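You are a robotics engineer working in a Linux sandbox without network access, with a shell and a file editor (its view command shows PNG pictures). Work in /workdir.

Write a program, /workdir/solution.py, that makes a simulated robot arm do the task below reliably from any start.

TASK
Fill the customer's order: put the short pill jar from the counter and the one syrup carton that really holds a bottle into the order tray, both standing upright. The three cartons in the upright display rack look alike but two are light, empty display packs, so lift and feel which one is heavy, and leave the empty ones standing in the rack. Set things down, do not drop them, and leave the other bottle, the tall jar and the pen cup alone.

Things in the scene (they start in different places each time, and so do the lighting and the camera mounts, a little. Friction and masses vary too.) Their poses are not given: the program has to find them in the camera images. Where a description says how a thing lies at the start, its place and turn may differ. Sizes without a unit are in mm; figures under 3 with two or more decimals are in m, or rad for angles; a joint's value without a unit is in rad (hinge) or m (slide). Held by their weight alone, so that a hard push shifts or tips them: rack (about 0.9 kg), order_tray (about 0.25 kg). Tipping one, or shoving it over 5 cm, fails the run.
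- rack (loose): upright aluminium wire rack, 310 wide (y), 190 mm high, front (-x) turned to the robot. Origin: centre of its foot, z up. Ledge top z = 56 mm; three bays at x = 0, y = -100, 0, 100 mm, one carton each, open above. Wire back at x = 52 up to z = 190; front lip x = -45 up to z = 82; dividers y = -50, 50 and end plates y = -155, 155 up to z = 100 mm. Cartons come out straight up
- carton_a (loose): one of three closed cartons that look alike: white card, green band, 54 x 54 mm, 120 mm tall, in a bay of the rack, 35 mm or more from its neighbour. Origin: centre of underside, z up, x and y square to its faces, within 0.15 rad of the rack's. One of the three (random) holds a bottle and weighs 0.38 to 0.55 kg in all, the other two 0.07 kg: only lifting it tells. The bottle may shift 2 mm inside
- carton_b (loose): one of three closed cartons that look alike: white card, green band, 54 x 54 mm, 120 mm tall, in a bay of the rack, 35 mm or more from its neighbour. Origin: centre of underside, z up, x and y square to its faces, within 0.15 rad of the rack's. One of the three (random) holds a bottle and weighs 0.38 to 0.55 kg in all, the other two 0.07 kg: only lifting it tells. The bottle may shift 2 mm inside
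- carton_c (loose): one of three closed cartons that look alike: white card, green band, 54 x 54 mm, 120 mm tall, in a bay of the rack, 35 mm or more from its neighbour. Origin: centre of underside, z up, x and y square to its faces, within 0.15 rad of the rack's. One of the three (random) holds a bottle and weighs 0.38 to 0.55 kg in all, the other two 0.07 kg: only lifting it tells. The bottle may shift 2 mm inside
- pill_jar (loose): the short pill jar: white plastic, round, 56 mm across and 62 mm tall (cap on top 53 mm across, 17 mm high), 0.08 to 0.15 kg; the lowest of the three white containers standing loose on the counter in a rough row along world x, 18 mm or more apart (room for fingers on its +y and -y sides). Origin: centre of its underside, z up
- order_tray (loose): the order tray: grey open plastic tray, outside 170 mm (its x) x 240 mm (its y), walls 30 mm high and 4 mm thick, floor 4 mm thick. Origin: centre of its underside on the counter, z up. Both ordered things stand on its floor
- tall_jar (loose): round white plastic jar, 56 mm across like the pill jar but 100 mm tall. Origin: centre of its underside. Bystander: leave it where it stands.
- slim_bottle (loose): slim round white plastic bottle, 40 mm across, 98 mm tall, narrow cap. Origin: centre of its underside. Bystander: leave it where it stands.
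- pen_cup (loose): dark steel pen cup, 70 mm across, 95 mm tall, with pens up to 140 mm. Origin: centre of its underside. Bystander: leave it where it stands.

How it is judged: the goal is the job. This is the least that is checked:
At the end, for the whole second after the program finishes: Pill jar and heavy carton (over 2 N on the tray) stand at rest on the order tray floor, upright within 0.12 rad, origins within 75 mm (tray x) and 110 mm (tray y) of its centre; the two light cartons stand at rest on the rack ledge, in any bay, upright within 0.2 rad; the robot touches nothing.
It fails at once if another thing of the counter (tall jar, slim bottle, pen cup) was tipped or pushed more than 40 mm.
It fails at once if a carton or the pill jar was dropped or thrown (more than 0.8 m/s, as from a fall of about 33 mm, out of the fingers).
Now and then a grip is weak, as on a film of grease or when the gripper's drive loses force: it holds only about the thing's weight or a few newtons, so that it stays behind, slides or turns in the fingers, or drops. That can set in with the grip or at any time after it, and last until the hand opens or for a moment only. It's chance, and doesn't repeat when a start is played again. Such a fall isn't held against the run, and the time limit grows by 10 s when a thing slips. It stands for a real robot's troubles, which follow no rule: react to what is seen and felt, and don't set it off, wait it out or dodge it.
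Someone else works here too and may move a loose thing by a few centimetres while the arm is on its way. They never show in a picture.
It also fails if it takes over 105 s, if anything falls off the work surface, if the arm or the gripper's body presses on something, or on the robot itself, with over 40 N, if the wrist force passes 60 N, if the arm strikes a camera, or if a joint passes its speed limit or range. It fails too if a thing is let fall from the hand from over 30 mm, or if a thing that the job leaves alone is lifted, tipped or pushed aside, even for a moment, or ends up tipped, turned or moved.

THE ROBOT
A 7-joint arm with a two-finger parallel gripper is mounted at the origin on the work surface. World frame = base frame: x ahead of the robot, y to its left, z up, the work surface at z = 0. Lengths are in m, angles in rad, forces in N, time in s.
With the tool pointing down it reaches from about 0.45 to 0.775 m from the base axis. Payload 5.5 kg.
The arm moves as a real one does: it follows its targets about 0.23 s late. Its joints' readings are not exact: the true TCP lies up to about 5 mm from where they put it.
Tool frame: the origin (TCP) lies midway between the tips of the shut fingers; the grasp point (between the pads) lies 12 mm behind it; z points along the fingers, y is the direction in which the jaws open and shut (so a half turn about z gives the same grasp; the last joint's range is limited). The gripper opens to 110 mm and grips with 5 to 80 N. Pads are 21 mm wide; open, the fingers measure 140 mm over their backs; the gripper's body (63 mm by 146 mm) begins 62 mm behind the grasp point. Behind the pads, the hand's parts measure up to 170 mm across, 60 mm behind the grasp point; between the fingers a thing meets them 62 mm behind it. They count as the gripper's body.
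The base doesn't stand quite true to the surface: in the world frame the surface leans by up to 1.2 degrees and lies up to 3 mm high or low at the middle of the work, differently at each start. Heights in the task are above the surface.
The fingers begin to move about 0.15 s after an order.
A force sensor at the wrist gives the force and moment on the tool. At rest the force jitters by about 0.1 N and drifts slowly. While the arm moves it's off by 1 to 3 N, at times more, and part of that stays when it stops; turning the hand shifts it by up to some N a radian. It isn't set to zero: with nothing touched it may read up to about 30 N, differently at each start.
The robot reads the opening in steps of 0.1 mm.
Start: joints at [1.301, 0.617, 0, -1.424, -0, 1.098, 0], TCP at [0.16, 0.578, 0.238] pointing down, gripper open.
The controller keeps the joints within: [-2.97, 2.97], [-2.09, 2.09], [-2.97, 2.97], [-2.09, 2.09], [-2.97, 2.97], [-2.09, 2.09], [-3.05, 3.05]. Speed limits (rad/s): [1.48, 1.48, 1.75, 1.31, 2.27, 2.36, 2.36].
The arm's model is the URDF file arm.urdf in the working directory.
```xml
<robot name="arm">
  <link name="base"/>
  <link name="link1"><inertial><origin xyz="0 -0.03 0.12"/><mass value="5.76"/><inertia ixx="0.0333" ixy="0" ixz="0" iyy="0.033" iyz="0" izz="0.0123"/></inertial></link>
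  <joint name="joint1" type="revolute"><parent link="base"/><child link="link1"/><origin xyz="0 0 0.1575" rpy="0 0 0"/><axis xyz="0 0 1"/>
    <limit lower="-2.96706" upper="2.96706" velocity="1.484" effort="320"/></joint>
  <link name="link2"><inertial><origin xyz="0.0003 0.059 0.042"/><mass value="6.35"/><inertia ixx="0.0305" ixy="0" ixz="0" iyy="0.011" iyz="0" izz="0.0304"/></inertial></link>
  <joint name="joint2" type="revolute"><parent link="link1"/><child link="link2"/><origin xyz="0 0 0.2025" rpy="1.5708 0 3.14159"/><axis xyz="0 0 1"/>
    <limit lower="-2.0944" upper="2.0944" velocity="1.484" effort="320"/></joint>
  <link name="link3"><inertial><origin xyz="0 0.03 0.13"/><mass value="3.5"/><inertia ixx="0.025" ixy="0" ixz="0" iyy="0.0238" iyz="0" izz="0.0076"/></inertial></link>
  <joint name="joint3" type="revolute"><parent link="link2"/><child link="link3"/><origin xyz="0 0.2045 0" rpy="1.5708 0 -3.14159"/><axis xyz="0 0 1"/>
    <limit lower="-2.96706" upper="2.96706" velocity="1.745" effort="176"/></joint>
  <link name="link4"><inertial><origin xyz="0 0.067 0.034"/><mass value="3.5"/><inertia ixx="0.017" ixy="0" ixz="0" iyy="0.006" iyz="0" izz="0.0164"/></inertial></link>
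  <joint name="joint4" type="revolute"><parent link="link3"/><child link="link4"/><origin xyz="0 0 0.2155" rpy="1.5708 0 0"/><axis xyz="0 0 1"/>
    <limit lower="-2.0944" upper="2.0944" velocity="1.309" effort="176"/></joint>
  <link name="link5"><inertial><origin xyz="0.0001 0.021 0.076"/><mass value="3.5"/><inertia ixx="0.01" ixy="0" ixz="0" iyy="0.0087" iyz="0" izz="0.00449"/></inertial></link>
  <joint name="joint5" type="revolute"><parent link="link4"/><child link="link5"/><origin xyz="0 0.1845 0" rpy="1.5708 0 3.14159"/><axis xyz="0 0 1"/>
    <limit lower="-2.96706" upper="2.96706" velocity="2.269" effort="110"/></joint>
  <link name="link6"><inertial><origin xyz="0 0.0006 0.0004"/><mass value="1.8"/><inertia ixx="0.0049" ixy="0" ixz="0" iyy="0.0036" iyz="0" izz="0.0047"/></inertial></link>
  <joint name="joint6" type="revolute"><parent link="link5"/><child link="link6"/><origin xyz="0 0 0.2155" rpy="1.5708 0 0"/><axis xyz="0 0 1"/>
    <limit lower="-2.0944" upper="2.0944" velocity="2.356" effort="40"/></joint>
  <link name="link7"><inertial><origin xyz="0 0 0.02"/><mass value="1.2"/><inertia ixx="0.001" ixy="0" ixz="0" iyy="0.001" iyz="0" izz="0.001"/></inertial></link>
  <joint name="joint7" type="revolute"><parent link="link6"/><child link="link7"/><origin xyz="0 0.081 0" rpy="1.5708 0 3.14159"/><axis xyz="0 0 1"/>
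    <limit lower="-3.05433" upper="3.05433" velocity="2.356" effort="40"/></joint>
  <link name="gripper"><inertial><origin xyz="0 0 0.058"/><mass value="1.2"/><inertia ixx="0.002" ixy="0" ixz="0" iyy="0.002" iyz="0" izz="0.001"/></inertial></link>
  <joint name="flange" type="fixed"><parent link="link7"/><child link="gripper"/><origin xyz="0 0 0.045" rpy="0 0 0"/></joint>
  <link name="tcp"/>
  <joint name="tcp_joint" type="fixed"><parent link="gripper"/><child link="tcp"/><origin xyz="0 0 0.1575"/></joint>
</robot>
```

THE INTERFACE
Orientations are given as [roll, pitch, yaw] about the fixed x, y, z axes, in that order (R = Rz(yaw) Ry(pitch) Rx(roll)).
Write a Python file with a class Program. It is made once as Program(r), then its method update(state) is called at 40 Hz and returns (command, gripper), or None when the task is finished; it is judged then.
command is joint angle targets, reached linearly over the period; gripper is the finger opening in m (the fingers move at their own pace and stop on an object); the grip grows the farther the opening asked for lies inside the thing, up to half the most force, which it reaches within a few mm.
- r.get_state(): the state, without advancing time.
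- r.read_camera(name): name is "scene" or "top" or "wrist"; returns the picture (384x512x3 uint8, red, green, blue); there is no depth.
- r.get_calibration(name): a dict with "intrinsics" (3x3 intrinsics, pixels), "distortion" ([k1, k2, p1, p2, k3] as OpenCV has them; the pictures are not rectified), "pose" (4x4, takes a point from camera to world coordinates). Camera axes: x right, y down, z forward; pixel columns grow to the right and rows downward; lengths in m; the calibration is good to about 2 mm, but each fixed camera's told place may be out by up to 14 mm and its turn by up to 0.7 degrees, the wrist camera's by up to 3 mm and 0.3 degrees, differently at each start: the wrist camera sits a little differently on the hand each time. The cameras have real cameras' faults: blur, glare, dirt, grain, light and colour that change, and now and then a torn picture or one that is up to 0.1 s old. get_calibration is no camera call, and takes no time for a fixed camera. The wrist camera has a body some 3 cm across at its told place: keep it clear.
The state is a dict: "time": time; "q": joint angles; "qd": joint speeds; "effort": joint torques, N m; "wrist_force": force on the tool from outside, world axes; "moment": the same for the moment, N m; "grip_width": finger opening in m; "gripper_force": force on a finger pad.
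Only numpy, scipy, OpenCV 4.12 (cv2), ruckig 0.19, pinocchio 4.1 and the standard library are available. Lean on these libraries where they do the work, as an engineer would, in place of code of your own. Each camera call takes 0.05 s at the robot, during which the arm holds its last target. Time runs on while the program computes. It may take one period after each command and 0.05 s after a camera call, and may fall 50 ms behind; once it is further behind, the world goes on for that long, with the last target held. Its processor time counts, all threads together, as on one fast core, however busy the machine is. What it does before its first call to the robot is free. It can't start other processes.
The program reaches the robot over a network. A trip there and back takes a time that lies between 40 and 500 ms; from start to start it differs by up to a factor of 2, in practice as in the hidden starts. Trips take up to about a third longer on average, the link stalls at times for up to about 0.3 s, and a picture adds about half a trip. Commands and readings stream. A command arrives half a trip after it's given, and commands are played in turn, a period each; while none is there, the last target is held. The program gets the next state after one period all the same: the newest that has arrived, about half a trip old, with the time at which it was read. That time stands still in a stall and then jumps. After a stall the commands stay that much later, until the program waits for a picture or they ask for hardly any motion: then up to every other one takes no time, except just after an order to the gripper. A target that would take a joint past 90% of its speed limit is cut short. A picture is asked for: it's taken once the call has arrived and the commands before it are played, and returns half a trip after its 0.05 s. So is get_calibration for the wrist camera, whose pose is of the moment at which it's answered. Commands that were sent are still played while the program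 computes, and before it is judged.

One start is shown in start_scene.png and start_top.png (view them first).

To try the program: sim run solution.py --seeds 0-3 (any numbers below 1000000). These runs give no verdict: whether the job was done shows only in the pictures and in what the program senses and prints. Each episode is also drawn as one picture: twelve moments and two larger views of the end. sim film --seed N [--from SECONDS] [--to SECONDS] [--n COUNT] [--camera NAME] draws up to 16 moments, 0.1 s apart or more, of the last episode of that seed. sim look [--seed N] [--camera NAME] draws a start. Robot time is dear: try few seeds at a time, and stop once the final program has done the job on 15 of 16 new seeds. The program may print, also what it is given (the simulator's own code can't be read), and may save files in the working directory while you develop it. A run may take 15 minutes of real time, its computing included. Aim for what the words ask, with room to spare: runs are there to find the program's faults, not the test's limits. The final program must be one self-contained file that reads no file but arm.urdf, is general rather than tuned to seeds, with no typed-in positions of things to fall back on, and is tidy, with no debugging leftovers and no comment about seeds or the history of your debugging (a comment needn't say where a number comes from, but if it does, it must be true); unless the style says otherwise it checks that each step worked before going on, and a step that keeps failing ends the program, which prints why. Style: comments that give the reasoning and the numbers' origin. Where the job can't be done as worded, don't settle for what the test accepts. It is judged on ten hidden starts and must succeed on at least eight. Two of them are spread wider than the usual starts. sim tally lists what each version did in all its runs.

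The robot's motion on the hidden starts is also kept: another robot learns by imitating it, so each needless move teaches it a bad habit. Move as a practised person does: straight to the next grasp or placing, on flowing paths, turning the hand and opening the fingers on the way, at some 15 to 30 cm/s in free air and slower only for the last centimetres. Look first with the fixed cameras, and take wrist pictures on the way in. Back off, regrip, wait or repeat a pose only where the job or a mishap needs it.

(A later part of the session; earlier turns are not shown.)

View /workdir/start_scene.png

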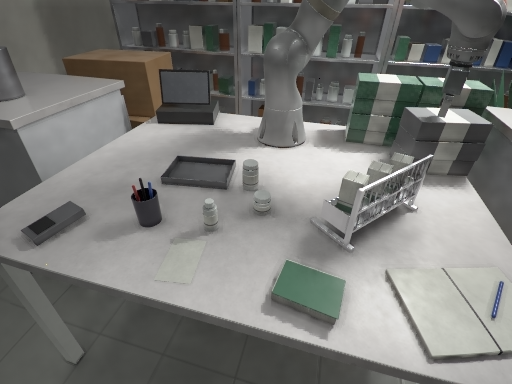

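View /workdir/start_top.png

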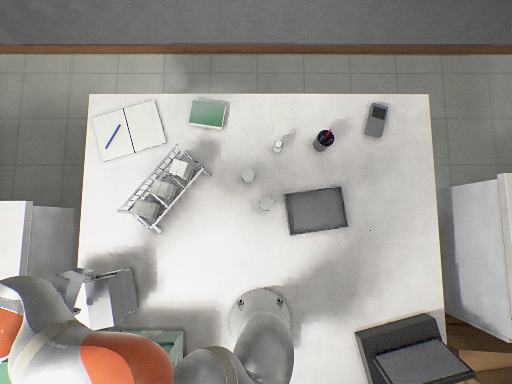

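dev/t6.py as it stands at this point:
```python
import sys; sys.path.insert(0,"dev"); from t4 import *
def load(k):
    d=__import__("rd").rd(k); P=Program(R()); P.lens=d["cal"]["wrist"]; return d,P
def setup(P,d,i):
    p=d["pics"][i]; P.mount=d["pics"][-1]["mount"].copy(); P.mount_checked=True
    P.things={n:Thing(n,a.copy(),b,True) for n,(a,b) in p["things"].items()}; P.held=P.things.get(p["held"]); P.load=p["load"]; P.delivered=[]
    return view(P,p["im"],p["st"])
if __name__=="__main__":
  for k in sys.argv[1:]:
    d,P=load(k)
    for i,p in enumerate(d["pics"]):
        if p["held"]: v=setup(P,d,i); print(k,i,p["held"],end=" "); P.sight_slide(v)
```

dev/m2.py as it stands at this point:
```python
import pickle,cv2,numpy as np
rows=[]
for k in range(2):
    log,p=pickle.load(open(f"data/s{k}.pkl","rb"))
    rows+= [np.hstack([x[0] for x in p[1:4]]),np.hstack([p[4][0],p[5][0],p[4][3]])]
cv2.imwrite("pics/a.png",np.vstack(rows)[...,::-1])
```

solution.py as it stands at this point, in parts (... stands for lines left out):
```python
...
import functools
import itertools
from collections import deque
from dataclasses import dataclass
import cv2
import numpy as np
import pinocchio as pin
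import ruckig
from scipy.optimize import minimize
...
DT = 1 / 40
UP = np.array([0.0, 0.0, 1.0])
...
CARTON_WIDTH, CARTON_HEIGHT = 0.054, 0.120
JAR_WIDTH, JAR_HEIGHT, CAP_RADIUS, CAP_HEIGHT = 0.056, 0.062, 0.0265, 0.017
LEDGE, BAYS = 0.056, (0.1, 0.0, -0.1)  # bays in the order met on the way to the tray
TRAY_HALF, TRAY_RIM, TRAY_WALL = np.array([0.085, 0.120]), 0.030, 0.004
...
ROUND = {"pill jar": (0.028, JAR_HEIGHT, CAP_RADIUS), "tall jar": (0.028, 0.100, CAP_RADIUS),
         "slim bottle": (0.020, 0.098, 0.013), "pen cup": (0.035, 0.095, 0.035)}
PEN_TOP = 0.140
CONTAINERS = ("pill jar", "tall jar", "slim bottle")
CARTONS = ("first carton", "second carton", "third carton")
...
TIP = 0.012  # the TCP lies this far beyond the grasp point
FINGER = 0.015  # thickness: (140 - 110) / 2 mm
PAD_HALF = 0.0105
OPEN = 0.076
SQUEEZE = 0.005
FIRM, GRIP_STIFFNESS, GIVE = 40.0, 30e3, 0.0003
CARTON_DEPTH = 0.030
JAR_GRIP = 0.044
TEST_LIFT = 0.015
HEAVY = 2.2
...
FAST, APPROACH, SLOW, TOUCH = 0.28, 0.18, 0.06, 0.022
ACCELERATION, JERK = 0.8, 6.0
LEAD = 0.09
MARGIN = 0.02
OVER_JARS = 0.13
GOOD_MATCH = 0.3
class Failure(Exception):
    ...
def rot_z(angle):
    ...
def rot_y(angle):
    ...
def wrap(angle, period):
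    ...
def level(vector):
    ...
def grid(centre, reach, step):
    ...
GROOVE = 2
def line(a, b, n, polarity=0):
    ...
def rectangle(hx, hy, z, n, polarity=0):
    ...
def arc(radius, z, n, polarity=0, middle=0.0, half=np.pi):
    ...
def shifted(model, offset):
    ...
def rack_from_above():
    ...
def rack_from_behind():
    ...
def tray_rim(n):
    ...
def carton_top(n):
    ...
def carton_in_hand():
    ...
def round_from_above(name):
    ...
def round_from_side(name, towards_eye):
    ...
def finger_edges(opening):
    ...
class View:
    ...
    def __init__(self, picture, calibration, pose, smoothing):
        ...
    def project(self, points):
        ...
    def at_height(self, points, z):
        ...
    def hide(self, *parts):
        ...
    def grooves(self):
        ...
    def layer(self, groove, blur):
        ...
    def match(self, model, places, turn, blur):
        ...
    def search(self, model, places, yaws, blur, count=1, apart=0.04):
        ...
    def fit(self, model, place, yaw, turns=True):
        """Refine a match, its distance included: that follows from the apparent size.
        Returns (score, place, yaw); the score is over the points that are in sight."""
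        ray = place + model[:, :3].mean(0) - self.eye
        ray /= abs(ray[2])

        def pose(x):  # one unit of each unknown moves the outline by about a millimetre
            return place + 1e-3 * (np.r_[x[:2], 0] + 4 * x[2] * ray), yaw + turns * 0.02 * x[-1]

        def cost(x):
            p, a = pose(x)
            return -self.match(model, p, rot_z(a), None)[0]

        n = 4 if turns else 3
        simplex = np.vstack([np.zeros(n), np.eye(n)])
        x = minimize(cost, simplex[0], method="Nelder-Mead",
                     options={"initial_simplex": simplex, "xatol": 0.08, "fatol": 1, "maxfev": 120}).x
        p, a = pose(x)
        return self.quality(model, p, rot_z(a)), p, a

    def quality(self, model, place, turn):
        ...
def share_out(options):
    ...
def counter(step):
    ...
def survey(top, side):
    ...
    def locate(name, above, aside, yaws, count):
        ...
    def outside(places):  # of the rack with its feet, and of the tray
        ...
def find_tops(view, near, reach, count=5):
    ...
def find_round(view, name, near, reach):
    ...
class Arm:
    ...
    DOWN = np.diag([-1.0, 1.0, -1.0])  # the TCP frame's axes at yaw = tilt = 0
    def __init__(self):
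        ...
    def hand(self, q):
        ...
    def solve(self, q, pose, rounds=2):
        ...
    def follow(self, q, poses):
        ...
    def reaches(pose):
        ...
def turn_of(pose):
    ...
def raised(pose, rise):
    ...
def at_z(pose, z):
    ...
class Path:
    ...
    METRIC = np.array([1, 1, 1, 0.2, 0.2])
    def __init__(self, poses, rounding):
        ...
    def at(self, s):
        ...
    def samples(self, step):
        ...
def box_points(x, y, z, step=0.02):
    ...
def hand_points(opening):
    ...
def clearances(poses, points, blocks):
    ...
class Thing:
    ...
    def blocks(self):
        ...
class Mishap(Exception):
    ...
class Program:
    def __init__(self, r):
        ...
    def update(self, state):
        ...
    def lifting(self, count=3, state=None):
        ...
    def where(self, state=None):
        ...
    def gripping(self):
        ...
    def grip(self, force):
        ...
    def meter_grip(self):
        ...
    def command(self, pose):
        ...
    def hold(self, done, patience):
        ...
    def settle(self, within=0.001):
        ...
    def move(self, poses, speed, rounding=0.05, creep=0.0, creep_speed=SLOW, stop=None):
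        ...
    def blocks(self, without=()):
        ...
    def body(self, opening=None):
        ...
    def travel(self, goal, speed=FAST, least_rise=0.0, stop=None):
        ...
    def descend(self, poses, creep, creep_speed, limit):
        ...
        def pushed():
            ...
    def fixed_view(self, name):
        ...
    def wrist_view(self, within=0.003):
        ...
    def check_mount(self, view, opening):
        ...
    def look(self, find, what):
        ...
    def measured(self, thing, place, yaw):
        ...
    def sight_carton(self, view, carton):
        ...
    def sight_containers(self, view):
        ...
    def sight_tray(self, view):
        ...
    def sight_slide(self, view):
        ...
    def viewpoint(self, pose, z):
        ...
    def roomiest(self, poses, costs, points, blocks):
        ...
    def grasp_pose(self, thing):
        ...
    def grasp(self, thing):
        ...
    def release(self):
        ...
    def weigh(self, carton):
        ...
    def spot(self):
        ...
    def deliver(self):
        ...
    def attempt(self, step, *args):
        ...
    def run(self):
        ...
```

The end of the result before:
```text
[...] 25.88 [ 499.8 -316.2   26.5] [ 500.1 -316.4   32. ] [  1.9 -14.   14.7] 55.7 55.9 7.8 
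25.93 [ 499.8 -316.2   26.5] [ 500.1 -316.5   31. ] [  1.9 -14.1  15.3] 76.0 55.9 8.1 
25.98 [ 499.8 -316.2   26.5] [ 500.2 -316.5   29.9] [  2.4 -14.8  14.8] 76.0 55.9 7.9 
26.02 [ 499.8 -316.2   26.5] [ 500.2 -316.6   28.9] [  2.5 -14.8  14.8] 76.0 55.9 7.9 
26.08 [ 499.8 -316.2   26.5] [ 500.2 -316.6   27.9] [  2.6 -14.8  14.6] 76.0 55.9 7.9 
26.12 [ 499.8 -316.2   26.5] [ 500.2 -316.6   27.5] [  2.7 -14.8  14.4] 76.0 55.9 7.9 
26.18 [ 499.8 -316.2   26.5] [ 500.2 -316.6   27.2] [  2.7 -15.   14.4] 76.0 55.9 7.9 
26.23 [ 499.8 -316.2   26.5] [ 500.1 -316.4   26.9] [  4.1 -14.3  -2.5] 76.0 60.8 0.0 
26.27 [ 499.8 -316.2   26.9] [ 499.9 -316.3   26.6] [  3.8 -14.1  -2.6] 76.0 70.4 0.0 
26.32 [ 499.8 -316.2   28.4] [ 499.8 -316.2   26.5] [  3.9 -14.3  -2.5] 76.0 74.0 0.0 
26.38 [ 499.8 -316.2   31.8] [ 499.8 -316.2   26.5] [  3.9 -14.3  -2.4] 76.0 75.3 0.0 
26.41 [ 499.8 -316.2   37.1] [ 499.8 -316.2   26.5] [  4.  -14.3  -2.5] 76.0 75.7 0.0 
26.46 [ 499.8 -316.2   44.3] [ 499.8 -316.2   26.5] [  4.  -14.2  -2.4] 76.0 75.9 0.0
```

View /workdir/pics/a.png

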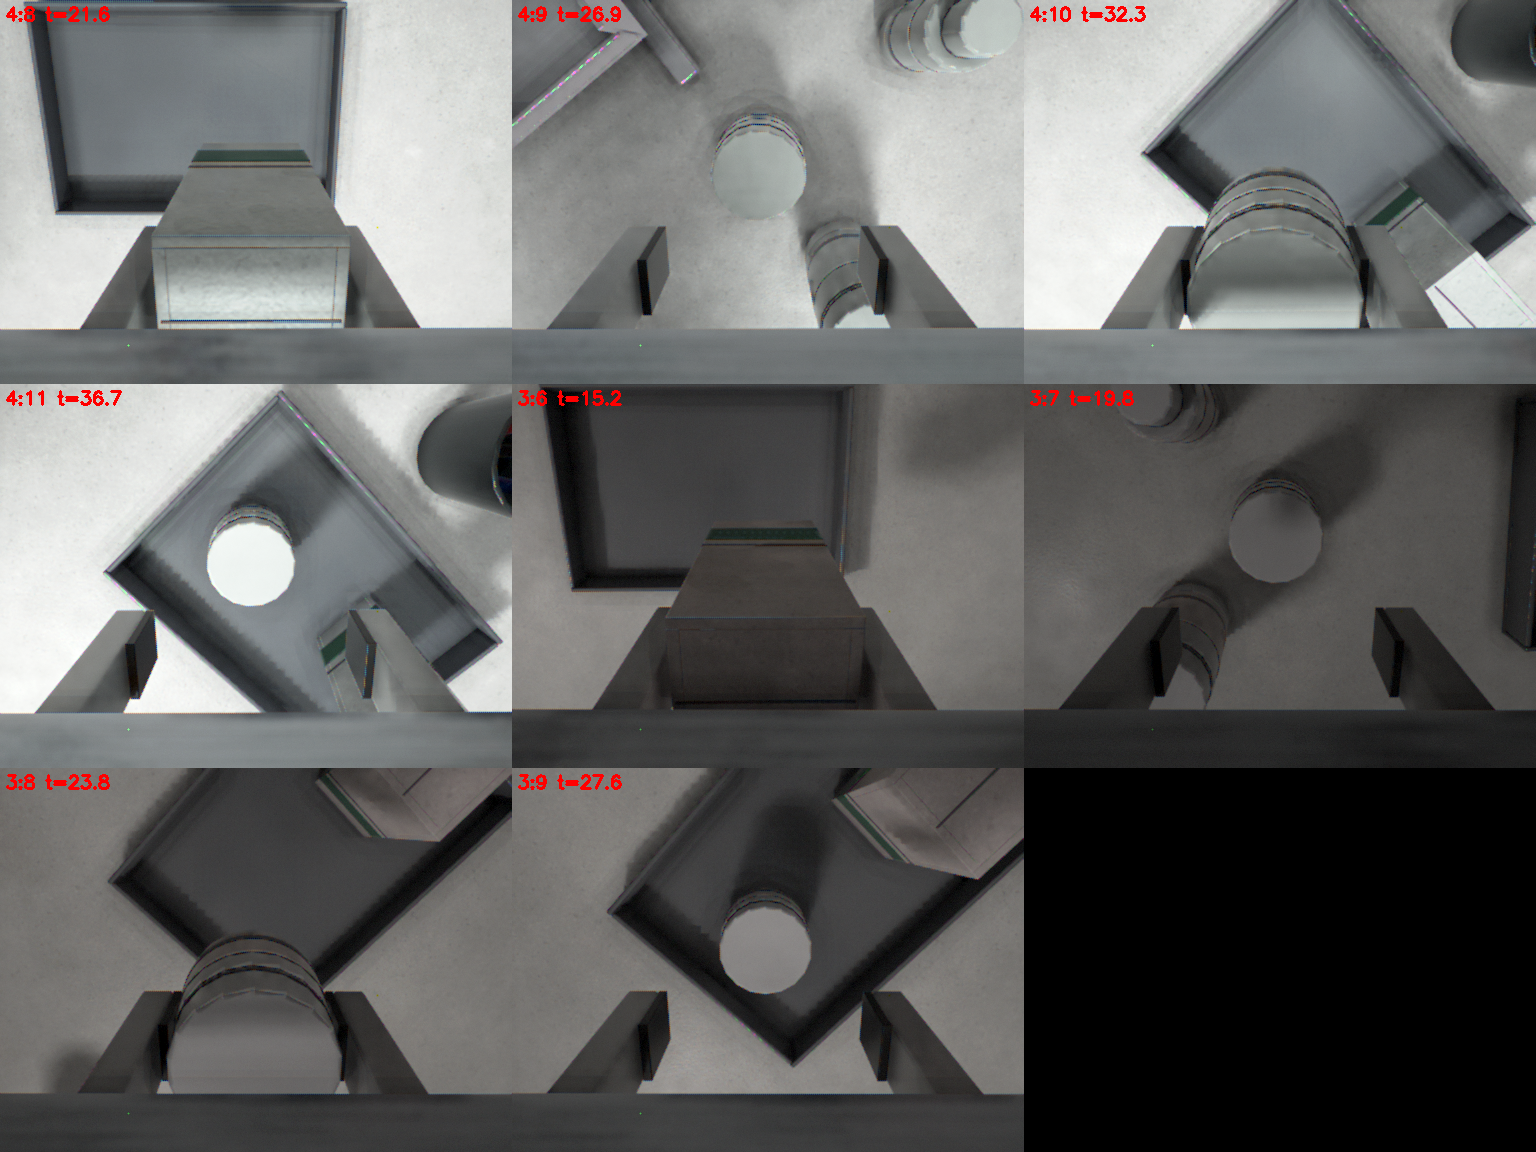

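```bash
cd /workdir; cat > dev/t7.py <<'E'
import sys; sys.path.insert(0,"dev"); from t6 import *
from scipy.optimize import minimize
def unwrap(v,p,r,h):
    b=np.arctan2(*(v.eye-p)[1::-1]); A,Z=np.meshgrid(b+np.linspace(-1.2,1.2,250),np.arange(.105,-.005,-.0002))
    u=v.project(p+np.stack([r*np.cos(A),r*np.sin(A),Z],-1)).astype(np.float32); g=cv2.remap(v.grey,u[...,0],u[...,1],cv2.INTER_CUBIC)
    g=cv2.cvtColor(cv2.normalize(g,None,0,255,cv2.NORM_MINMAX).astype(np.uint8),cv2.COLOR_GRAY2BGR)
    for z in range(0,101,10): cv2.putText(g,"-%d"%z,(0,int((105-z)*5)+4),0,.4,(0,0,255))
    return g
o=[]
for k,i,j in ((4,9,10),(3,7,8)):
    d,P=load(k); v1=setup(P,d,i); p=d["pics"][j]["things"]["pill jar"][0]; v2=setup(P,d,j)
    L=[l for l in d["log"] if l[0]["gripper_force"]>30 and l[0]["time"]>d["pics"][i]["st"]["time"]][0]; H=P.arm.hand(L[0]["q"]); T=v2.hand@np.linalg.inv(H)
    def c(x):
        q=p+x[:3]/1000; m=arc(x[3]/1000,.062,64)
        return -v1.match(m,q,np.eye(3),None)[0]-v2.match(m,T[:3,:3]@q+T[:3,3],np.eye(3),None)[0]
    r=min((minimize(c,x0,method="Nelder-Mead",options=dict(initial_simplex=x0+np.vstack([np.zeros(4),np.diag([1,1,2,.4])]))) for x0 in (np.array([2,0,z,26.5-z*.126]) for z in (0,4,7,10,13))),key=lambda r:r.fun); print(r.x,r.fun)
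    q=p+r.x[:3]/1000; o+=[unwrap(v1,q,.028,0),unwrap(v2,T[:3,:3]@q+T[:3,3],.028,0)]
for k in range(2):
    log,p=pickle.load(open(f"data/s{k}.pkl","rb")); P.mount=load(3+k)[0]["pics"][-1]["mount"]; P.held=None; v=view(P,p[3][0],p[3][1])
    s,q,_=v.fit(arc(.0256,.1,48),np.array([[.509,-.0207,-.005],[.479,-.005,0]][k]),0,False); print(s,q); o.append(unwrap(v,q,.028,0))
cv2.imwrite("pics/a.png",np.hstack(o))
E
python3 dev/t7.py
```

View /workdir/pics/a.png

```text
[ 1.467  -0.0504  4.9132 25.975 ] -1.6056708097457886
[ 1.9147 -1.2429  6.5376 26.2299] -2.5765182971954346
0.5112695097923279 [ 0.5124 -0.0201 -0.0044]
0.48577094078063965 [ 0.4834 -0.0049  0.0041]
```

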